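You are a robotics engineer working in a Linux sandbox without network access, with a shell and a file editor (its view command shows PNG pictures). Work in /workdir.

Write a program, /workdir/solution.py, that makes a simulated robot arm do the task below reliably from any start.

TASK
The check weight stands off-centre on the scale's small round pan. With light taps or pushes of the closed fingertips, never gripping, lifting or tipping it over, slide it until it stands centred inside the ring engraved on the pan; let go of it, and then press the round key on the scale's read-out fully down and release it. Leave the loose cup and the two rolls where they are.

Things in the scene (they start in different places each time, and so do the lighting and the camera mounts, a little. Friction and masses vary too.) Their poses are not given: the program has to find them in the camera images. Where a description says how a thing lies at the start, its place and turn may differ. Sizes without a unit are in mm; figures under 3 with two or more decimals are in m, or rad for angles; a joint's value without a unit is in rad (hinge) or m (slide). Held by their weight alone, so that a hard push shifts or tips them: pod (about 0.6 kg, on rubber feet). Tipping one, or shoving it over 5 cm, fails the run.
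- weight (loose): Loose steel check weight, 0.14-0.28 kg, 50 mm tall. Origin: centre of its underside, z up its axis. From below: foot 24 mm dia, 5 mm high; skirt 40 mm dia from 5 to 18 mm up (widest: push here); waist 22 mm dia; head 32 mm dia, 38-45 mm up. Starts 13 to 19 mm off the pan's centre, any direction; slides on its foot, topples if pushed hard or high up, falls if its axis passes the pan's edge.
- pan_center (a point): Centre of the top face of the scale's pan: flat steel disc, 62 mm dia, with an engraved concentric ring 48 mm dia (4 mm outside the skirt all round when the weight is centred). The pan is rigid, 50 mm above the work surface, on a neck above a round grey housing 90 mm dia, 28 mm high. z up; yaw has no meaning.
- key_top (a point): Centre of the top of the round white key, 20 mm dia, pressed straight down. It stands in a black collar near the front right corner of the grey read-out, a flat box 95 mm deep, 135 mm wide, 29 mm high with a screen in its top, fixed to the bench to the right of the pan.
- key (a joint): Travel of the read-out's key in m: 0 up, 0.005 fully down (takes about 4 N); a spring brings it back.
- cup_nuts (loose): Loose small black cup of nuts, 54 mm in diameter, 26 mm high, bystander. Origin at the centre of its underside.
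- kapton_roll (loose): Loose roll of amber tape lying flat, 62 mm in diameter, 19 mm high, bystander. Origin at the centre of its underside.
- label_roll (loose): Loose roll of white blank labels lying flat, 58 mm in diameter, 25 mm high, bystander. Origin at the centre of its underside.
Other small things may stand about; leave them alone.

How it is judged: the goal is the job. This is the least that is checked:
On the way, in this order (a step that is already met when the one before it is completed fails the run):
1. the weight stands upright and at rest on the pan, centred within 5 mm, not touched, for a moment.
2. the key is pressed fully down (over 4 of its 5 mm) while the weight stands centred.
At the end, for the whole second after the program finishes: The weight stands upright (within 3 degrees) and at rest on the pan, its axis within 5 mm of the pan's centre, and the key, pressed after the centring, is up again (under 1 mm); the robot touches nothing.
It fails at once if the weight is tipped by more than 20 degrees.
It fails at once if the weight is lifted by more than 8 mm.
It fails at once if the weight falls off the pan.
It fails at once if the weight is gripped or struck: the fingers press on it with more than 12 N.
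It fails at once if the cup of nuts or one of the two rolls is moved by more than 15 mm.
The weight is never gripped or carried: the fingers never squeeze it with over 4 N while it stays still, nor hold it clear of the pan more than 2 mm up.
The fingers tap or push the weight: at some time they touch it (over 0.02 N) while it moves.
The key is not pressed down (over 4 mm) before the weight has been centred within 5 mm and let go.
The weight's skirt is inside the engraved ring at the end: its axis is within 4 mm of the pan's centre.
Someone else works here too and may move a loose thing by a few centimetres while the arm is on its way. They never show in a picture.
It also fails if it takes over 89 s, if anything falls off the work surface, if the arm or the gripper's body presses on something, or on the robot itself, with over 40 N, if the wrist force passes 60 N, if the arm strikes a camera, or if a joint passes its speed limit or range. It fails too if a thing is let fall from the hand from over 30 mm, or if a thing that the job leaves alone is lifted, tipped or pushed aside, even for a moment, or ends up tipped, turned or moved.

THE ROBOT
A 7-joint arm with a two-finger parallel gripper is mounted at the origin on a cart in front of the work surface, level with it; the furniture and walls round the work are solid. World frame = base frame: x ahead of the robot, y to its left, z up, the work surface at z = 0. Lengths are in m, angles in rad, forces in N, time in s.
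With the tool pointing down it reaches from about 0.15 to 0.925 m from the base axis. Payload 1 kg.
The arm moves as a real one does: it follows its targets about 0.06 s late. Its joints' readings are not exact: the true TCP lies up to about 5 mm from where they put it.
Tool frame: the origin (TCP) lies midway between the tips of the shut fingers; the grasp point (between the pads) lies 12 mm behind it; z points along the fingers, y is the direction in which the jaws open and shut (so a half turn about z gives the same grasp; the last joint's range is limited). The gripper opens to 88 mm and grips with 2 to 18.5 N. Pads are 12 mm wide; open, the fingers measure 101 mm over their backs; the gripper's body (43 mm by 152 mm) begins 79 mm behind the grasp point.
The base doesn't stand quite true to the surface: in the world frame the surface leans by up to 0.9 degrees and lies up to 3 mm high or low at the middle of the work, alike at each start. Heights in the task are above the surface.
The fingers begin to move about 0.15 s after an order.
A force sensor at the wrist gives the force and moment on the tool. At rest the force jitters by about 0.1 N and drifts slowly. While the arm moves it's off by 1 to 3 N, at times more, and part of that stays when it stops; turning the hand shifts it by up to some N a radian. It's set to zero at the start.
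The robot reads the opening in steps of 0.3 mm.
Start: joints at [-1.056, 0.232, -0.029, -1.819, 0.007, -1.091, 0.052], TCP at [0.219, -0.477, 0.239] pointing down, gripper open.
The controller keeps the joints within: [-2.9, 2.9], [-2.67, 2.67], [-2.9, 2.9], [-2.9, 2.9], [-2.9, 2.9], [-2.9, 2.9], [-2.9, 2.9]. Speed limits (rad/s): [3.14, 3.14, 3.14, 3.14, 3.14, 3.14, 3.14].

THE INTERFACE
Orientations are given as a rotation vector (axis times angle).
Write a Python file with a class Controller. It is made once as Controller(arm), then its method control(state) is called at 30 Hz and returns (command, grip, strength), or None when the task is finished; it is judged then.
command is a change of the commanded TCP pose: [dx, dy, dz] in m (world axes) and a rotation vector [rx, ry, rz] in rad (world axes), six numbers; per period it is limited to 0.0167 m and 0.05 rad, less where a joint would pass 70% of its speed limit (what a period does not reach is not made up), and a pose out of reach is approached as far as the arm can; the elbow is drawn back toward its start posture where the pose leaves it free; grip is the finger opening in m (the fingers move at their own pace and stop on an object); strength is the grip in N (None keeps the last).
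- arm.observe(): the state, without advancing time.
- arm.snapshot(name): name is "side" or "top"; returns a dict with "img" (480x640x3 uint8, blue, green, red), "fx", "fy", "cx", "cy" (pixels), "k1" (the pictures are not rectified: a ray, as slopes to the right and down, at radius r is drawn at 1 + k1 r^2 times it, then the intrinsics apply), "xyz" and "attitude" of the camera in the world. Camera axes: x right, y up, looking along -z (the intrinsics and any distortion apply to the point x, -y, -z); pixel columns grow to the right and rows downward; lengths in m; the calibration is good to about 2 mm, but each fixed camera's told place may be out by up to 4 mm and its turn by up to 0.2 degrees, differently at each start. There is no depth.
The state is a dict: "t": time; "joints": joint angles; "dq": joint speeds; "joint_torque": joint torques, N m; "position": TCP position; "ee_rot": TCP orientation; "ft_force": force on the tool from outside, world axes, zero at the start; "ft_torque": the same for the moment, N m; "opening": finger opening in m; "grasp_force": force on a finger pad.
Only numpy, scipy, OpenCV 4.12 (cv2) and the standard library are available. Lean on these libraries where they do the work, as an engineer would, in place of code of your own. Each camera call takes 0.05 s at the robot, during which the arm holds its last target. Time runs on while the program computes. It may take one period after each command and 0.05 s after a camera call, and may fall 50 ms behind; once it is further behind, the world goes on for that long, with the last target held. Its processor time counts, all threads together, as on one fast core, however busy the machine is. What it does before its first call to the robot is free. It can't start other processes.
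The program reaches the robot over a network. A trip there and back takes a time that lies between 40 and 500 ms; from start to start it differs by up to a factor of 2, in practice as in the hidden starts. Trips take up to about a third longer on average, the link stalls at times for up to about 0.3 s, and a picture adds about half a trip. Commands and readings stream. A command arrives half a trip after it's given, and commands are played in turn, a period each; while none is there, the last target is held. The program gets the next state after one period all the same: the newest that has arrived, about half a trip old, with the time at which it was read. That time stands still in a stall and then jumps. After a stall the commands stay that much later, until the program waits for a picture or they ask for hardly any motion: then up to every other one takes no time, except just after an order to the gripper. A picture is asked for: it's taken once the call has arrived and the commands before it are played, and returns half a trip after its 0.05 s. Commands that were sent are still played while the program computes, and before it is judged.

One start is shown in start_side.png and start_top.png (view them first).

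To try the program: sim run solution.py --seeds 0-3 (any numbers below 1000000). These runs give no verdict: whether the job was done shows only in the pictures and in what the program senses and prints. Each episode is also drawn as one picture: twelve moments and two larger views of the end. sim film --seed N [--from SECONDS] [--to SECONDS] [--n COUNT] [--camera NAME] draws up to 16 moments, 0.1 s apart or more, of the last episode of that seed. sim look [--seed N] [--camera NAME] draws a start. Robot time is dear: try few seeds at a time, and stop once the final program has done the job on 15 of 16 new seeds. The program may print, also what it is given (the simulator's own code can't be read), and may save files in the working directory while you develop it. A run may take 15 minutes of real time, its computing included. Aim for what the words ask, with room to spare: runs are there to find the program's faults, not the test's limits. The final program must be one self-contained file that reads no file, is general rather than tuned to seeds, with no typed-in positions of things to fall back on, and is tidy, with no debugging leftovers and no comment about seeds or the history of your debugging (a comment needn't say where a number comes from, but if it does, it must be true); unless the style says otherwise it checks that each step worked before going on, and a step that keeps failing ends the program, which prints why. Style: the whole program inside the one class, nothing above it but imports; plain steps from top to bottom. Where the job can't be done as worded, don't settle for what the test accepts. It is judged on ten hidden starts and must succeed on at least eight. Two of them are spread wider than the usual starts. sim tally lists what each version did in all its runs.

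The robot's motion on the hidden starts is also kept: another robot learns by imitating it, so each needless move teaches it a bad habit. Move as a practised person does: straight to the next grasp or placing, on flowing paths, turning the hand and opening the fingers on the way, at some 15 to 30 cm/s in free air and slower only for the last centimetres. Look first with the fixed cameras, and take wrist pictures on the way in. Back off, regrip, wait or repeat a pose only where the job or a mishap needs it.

View /workdir/start_side.png

View /workdir/start_top.png

```bash
cd /workdir; ls -la; sim --help; sim run --help; sim look --help; sim film --help; nproc; python3 -c "import scipy,cv2,numpy;print(scipy.__version__,cv2.__version__,numpy.__version__)"
```

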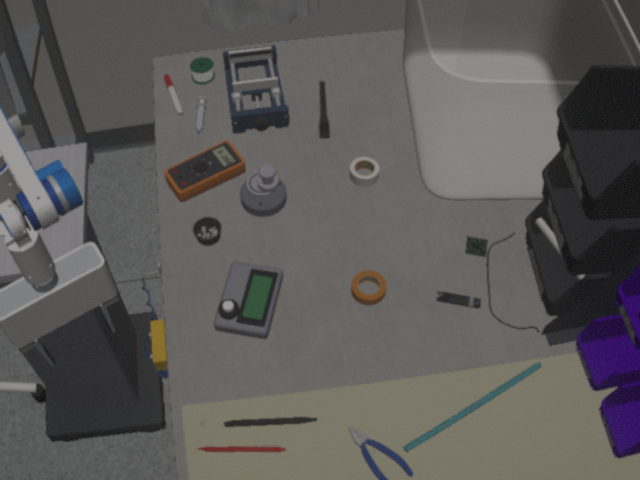

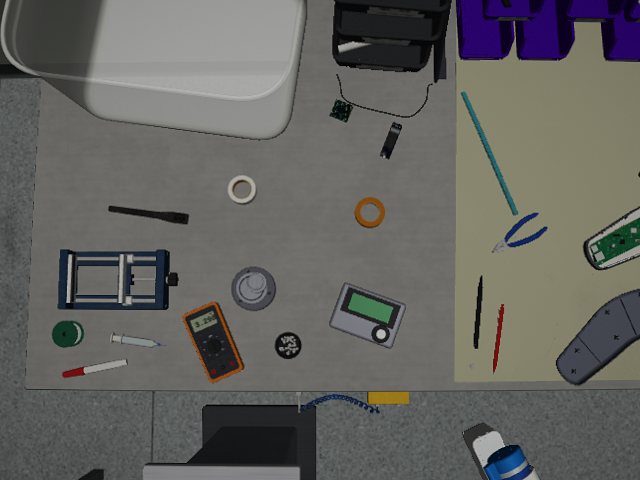

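```text
total 788
drwxr-xr-x  3 agent agent   4096 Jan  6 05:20 .
drwxr-xr-x 23 root  root    4096 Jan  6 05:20 ..
drwxr-xr-x  2 agent agent   4096 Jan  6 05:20 pics
-rw-r--r--  1 agent agent 420216 Jan  1  1970 start_side.png
-rw-r--r--  1 agent agent 371030 Jan  1  1970 start_top.png
usage: sim [-h] {run,look,film,tally} ...

positional arguments:
  {run,look,film,tally}

options:
  -h, --help            show this help message and exit
usage: sim run [-h] [--seeds SEEDS] [--film] program

positional arguments:
  program

options:
  -h, --help     show this help message and exit
  --seeds SEEDS
  --film
usage: sim look [-h] [--seed SEED] [--camera CAMERA]

options:
  -h, --help       show this help message and exit
  --seed SEED
  --camera CAMERA
usage: sim film [-h] [--seed SEED] [--from START] [--to STOP] [--n N]
                [--camera CAMERA]

options:
  -h, --help       show this help message and exit
  --seed SEED
  --from START
  --to STOP
  --n N
  --camera CAMERA
4
1.16.1 4.12.0 2.3.5
```

```bash
cd /workdir; mkdir -p d; cat > probe.py <<'E'
import numpy as np, pickle, time, os
class Controller:
    def __init__(s, arm):
        s.arm=arm; s.n=0
    def control(s, st):
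        out={'st':st}
        print(st)
        for k in range(2):
          for c in ('top','side'):
            out[c+str(k)]=s.arm.snapshot(c)
            print({a:b for a,b in out[c+str(k)].items() if a!='img'}, s.arm.observe()['t'])
        i=len(os.listdir('/workdir/d'))
        pickle.dump(out,open('/workdir/d/p%d_%d.pkl'%(i,int(out['top0']['img'].sum())%1000),'wb'))
        return None
E
time sim run probe.py --seeds 0-3; ls d pics
```

```text
seed 0: ran (3.3 s)
  peaks (forces smoothed over 0.04 s; joint_speed as a share of its limit): {'wrist_N': 0.01, 'joint_speed': 0.0}
  printed:
    {'t': 0.0, 'joints': array([-1.05652478,  0.23149647, -0.02859062, -1.82030959,  0.00758928,
           -1.09110778,  0.0521472 ]), 'dq': array([-0.00229227, -0.00107285, -0.00174717, -0.00137717,  0.00117826,
            0.00506448,  0.00059809]), 'joint_torque': array([-1.28890031e-02, -1.29190470e+01, -3.26747915e-01,  5.86970751e+00,
           -2.17682891e-01,  2.80753341e-02,  6.61305001e-03]), 'position': array([ 0.21907897, -0.47652157,  0.23813011]), 'ee_rot': array([-2.64426834e+00,  1.69491326e+00,  1.53105243e-03]), 'ft_force': array([0., 0., 0.]), 'ft_torque': array([-0.00393644, -0.00254623, -0.00592103]), 'grasp_force': 0.0, 'opening': 0.08801300000000001}
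    {'fx': 664.0350439467647, 'fy': 664.0350439467647, 'cx': 322.7419301108791, 'cy': 234.9645148344953, 'k1': -0.06562248146788013, 'xyz': array([ 0.48106051, -0.20210146,  1.36726173]), 'attitude': array([ 0.0843668 , -0.06775155, -1.5659041 ])} 0.3417
    {'fx': 741.3029258793837, 'fy': 741.3029258793837, 'cx': 321.8916688690707, 'cy': 240.14943551703394, 'k1': -0.27266266424787444, 'xyz': array([ 0.44986459, -0.98326031,  1.10925763]), 'attitude': array([ 0.63954109, -0.04381854, -0.21593554])} 0.8583
    {'fx': 664.0350439467647, 'fy': 664.0350439467647, 'cx': 322.7419301108791, 'cy': 234.9645148344953, 'k1': -0.06562248146788013, 'xyz': array([ 0.48106051, -0.20210146,  1.36726173]), 'attitude': array([ 0.0843668 , -0.06775155, -1.5659041 ])} 1.375
    {'fx': 741.3029258793837, 'fy': 741.3029258793837, 'cx': 321.8916688690707, 'cy': 240.14943551703394, 'k1': -0.27266266424787444, 'xyz': array([ 0.44986459, -0.98326031,  1.10925763]), 'attitude': array([ 0.63954109, -0.04381854, -0.21593554])} 1.8583
seed 1: ran (3.48 s)
  peaks (forces smoothed over 0.04 s; joint_speed as a share of its limit): {'wrist_N': 0.01, 'joint_speed': 0.0}
  printed:
    {'t': 0.0, 'joints': array([-1.05649449,  0.23152423, -0.02863287, -1.82033974,  0.00759783,
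           -1.09102766,  0.05208732]), 'dq': array([-0.00195519, -0.00021679,  0.00265069,  0.00061697,  0.00146761,
            0.00331478,  0.00125849]), 'joint_torque': array([-1.19236276e-02, -1.29118637e+01, -3.23294636e-01,  5.87825843e+00,
           -2.11284089e-01,  3.08342286e-02,  6.50057869e-03]), 'position': array([ 0.21907812, -0.47652775,  0.23810412]), 'ee_rot': array([-2.64431800e+00,  1.69486137e+00,  1.50266983e-03]), 'ft_force': array([0., 0., 0.]), 'ft_torque': array([ 0.00584293, -0.01336835,  0.00395516]), 'grasp_force': 0.0, 'opening': 0.08801300000000001}
    {'fx': 664.0350439467647, 'fy': 664.0350439467647, 'cx': 322.7419301108791, 'cy': 234.9645148344953, 'k1': -0.06562248146788013, 'xyz': array([ 0.48328181, -0.21351031,  1.36420368]), 'attitude': array([ 0.06074964, -0.0526846 , -1.58958232])} 0.3583
    {'fx': 741.3029258793837, 'fy': 741.3029258793837, 'cx': 321.8916688690707, 'cy': 240.14943551703394, 'k1': -0.27266266424787444, 'xyz': array([ 0.46761022, -0.97834329,  1.13211353]), 'attitude': array([ 0.61236603, -0.03993131, -0.18607031])} 0.9333
    {'fx': 664.0350439467647, 'fy': 664.0350439467647, 'cx': 322.7419301108791, 'cy': 234.9645148344953, 'k1': -0.06562248146788013, 'xyz': array([ 0.48328181, -0.21351031,  1.36420368]), 'attitude': array([ 0.06074964, -0.0526846 , -1.58958232])} 1.4667
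    {'fx': 741.3029258793837, 'fy': 741.3029258793837, 'cx': 321.8916688690707, 'cy': 240.14943551703394, 'k1': -0.27266266424787444, 'xyz': array([ 0.46761022, -0.97834329,  1.13211353]), 'attitude': array([ 0.61236603, -0.03993131, -0.18607031])} 2.0333
seed 2: ran (4.05 s)
  peaks (forces smoothed over 0.04 s; joint_speed as a share of its limit): {'wrist_N': 0.01, 'joint_speed': 0.0}
  printed:
    {'t': 0.0, 'joints': array([-1.05645372,  0.23152526, -0.02861339, -1.82031241,  0.00756488,
           -1.09100336,  0.05210751]), 'dq': array([ 0.00144977,  0.00070292,  0.00154329, -0.00305766,  0.00118305,
            0.00213861,  0.00054595]), 'joint_torque': array([-1.30185928e-02, -1.29184571e+01, -3.34030661e-01,  5.86962915e+00,
           -2.15714946e-01,  2.85628552e-02, -1.15683606e-03]), 'position': array([ 0.21910966, -0.47653831,  0.2381152 ]), 'ee_rot': array([-2.64440371e+00,  1.69481380e+00,  1.45309225e-03]), 'ft_force': array([0., 0., 0.]), 'ft_torque': array([ 0.00147152,  0.00767702, -0.00418119]), 'grasp_force': 0.0, 'opening': 0.08801300000000001}
    {'fx': 664.0350439467647, 'fy': 664.0350439467647, 'cx': 322.7419301108791, 'cy': 234.9645148344953, 'k1': -0.06562248146788013, 'xyz': array([ 0.46805552, -0.22040723,  1.390902  ]), 'attitude': array([ 0.08549483, -0.06021426, -1.59943915])} 0.4667
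    {'fx': 741.3029258793837, 'fy': 741.3029258793837, 'cx': 321.8916688690707, 'cy': 240.14943551703394, 'k1': -0.27266266424787444, 'xyz': array([ 0.47208504, -0.98456236,  1.12672673]), 'attitude': array([ 0.65240578, -0.04409463, -0.19974956])} 1.15
    {'fx': 664.0350439467647, 'fy': 664.0350439467647, 'cx': 322.7419301108791, 'cy': 234.9645148344953, 'k1': -0.06562248146788013, 'xyz': array([ 0.46805552, -0.22040723,  1.390902  ]), 'attitude': array([ 0.08549483, -0.06021426, -1.59943915])} 1.8167
    {'fx': 741.3029258793837, 'fy': 741.3029258793837, 'cx': 321.8916688690707, 'cy': 240.14943551703394, 'k1': -0.27266266424787444, 'xyz': array([ 0.47208504, -0.98456236,  1.12672673]), 'attitude': array([ 0.65240578, -0.04409463, -0.19974956])} 2.4333
seed 3: ran (3.49 s)
  peaks (forces smoothed over 0.04 s; joint_speed as a share of its limit): {'wrist_N': 0.01, 'joint_speed': 0.0}
  printed:
    {'t': 0.0, 'joints': array([-1.0564831 ,  0.23151981, -0.02864364, -1.82031585,  0.0076386 ,
           -1.09104362,  0.05211706]), 'dq': array([ 2.46540012e-04,  1.15785486e-03, -2.93018359e-04, -2.52096333e-03,
            6.62733454e-05,  1.62522662e-04,  2.45342391e-04]), 'joint_torque': array([-5.72566020e-03, -1.29153896e+01, -3.30280334e-01,  5.86306897e+00,
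           -2.15901699e-01,  3.27322289e-02,  7.99976632e-03]), 'position': array([ 0.2190906 , -0.47652797,  0.23811513]), 'ee_rot': array([-2.64425813e+00,  1.69491163e+00,  1.45938325e-03]), 'ft_force': array([0., 0., 0.]), 'ft_torque': array([-0.00388872, -0.00540603, -0.00826675]), 'grasp_force': 0.0, 'opening': 0.08801300000000001}
    {'fx': 664.0350439467647, 'fy': 664.0350439467647, 'cx': 322.7419301108791, 'cy': 234.9645148344953, 'k1': -0.06562248146788013, 'xyz': array([ 0.48349322, -0.22089943,  1.38608651]), 'attitude': array([ 0.07566617, -0.04965463, -1.58318119])} 0.4
    {'fx': 741.3029258793837, 'fy': 741.3029258793837, 'cx': 321.8916688690707, 'cy': 240.14943551703394, 'k1': -0.27266266424787444, 'xyz': array([ 0.44965729, -0.98786816,  1.12324728]), 'attitude': array([ 0.64066282, -0.06496041, -0.17644129])} 0.925
    {'fx': 664.0350439467647, 'fy': 664.0350439467647, 'cx': 322.7419301108791, 'cy': 234.9645148344953, 'k1': -0.06562248146788013, 'xyz': array([ 0.48349322, -0.22089943,  1.38608651]), 'attitude': array([ 0.07566617, -0.04965463, -1.58318119])} 1.475
    {'fx': 741.3029258793837, 'fy': 741.3029258793837, 'cx': 321.8916688690707, 'cy': 240.14943551703394, 'k1': -0.27266266424787444, 'xyz': array([ 0.44965729, -0.98786816,  1.12324728]), 'attitude': array([ 0.64066282, -0.06496041, -0.17644129])} 2.0333
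4 run
d:
p0_34.pkl
p1_236.pkl
p2_169.pkl
p3_490.pkl

pics:

real	0m8.724s
user	0m0.026s
sys	0m0.005s
```

```bash
cd /workdir; cat > geo.py <<'E'
import numpy as np,cv2,pickle,glob
from scipy.spatial.transform import Rotation as R
def proj(c,P):
    q=(np.asarray(P)-c['xyz'])@R.from_rotvec(c['attitude']).as_matrix()
    x=q[...,0]/-q[...,2]; y=q[...,1]/q[...,2]
    d=1+c['k1']*(x*x+y*y)
    return np.stack([c['fx']*x*d+c['cx'],c['fy']*y*d+c['cy']],-1)
def ortho(c,z,x0,x1,y0,y1,s):
    X,Y=np.meshgrid(np.arange(x1,x0,-s),np.arange(y1,y0,-s),indexing='ij')
    uv=proj(c,np.stack([X,Y,X*0+z],-1)).astype(np.float32)
    return cv2.remap(c['img'],uv[...,0],uv[...,1],cv2.INTER_CUBIC)
E
python3 -c "
from geo import *
rows=[]
for f in sorted(glob.glob('d/p*')):
    d=pickle.load(open(f,'rb'))
    print((d['top0']['img'].astype(float)-d['top1']['img']).std(),(d['side0']['img'].astype(float)-d['side1']['img']).std())
    rows.append(np.hstack([ortho(d[c],.04,.25,.65,-.4,.2,.0008) for c in('top0','side0')]))
cv2.imwrite('a.png',np.vstack(rows))
"
```

View /workdir/a.png

```text
0.9600374908930397 2.2500388240502263
0.9578200860149381 2.3749945783903965
0.9596623936602996 2.4671953451890736
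0.9580082621505094 2.3574792327321745
```

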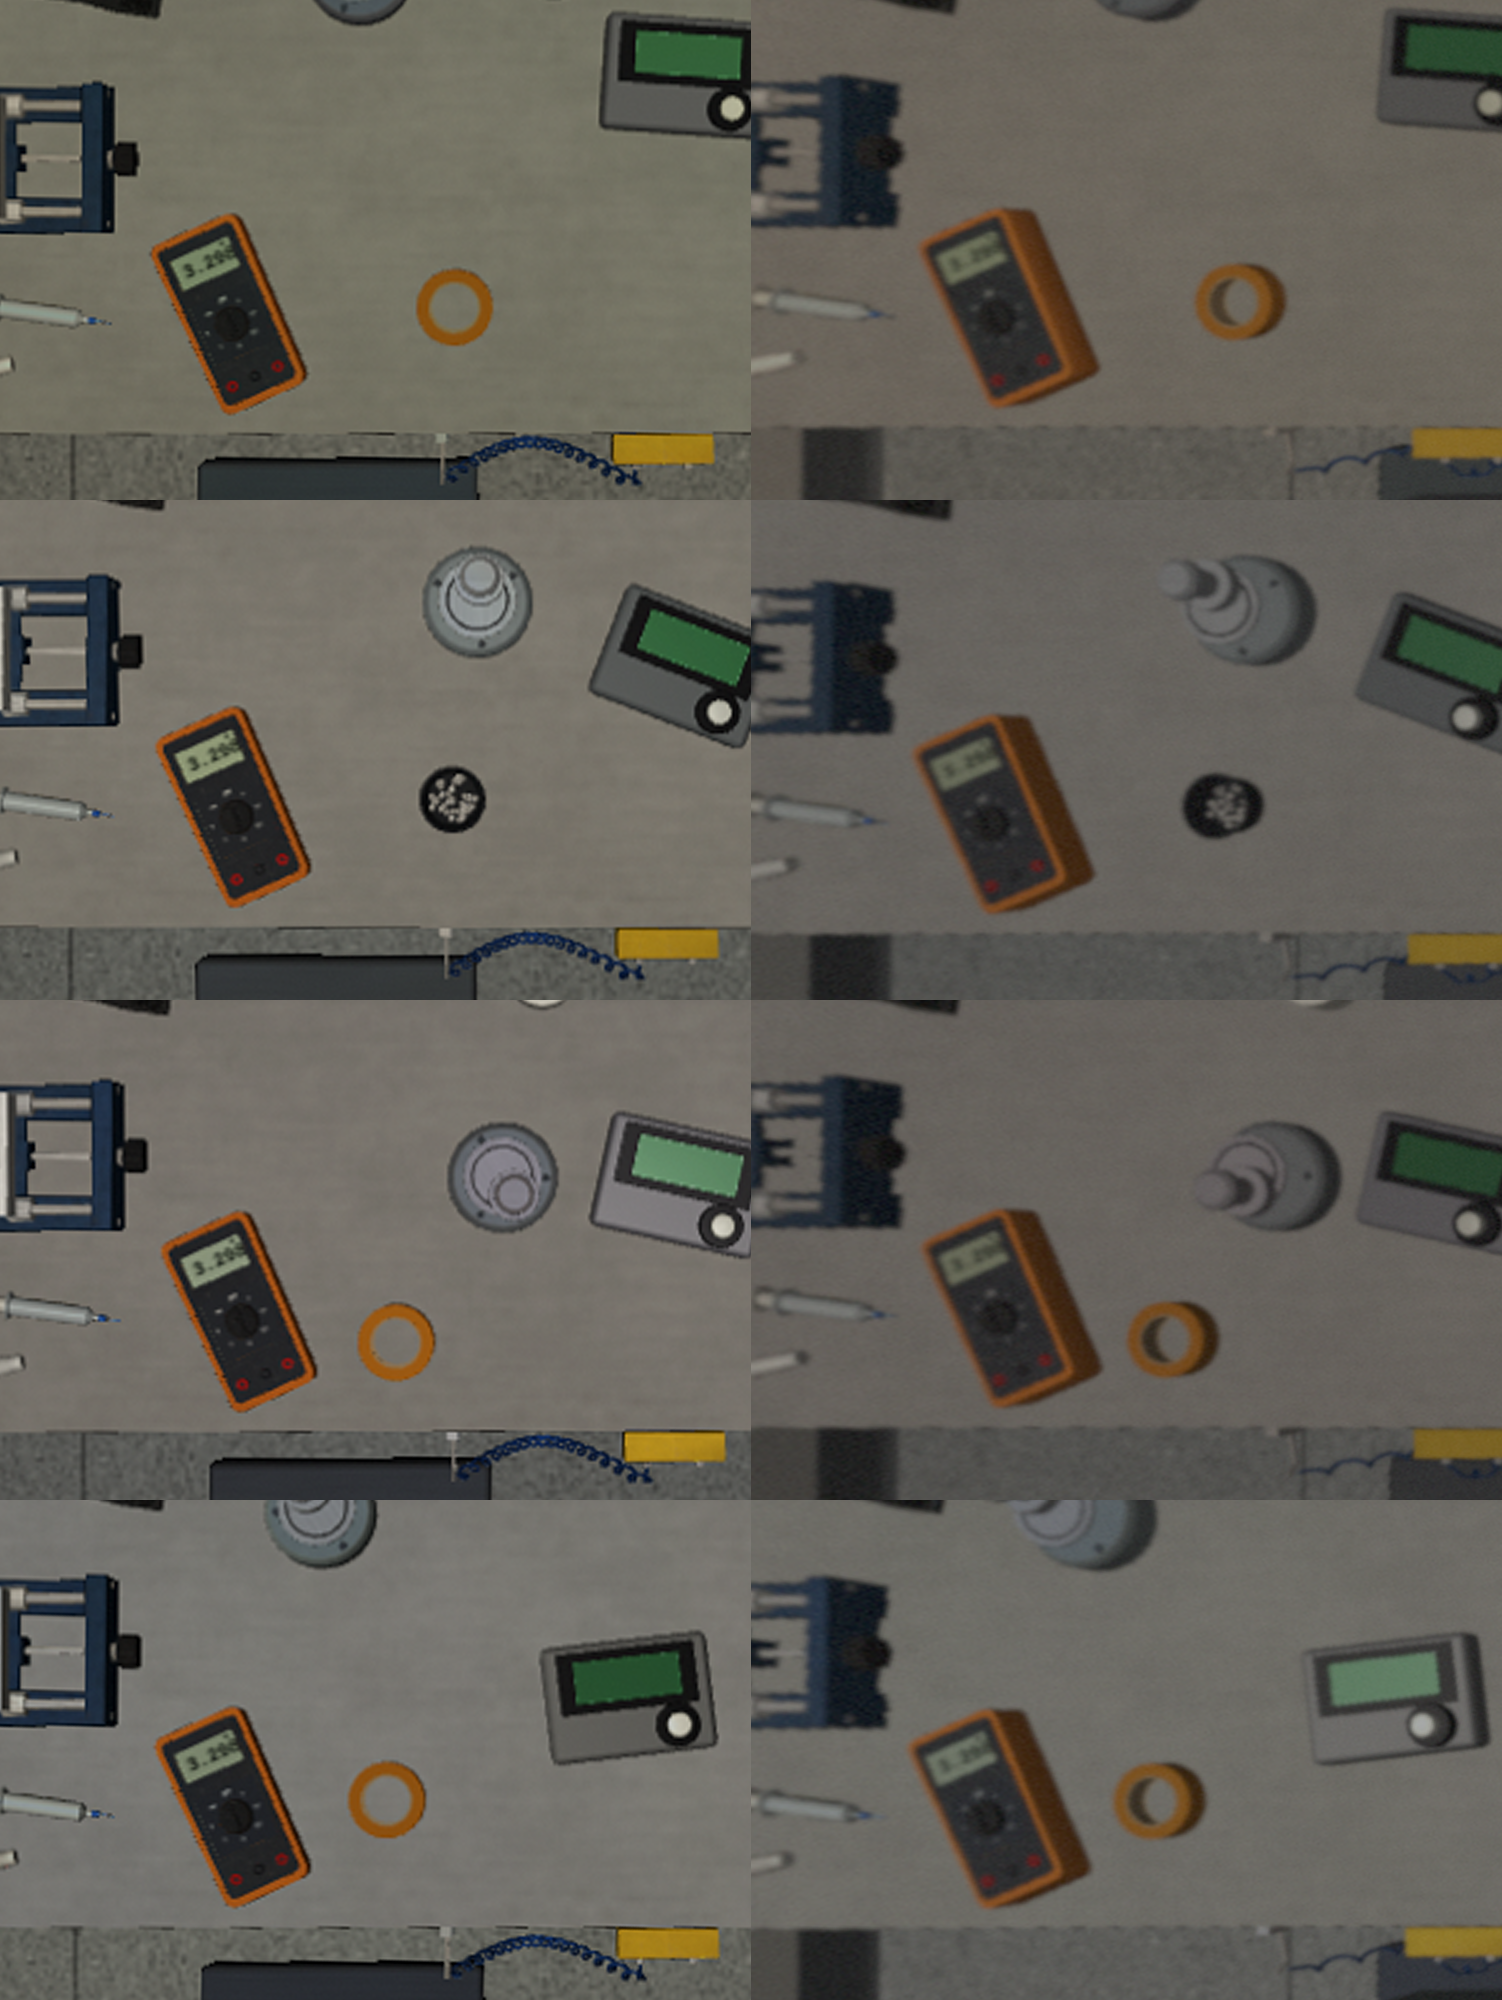

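```bash
cd /workdir; sed -i '/print/d' probe.py; sim run probe.py --seeds 4-15 >/dev/null; python3 -c "
from geo import *
rows=[]
for f in sorted(glob.glob('d/p*'),key=lambda f:int(f[3:].split('_')[0])):
    d=pickle.load(open(f,'rb'))
    rows.append(ortho(d['top0'],.04,.28,.88,-.55,.25,.0018))
cv2.imwrite('a.png',np.vstack([np.hstack(rows[i:i+4]) for i in range(0,16,4)]))
"
```

View /workdir/a.png

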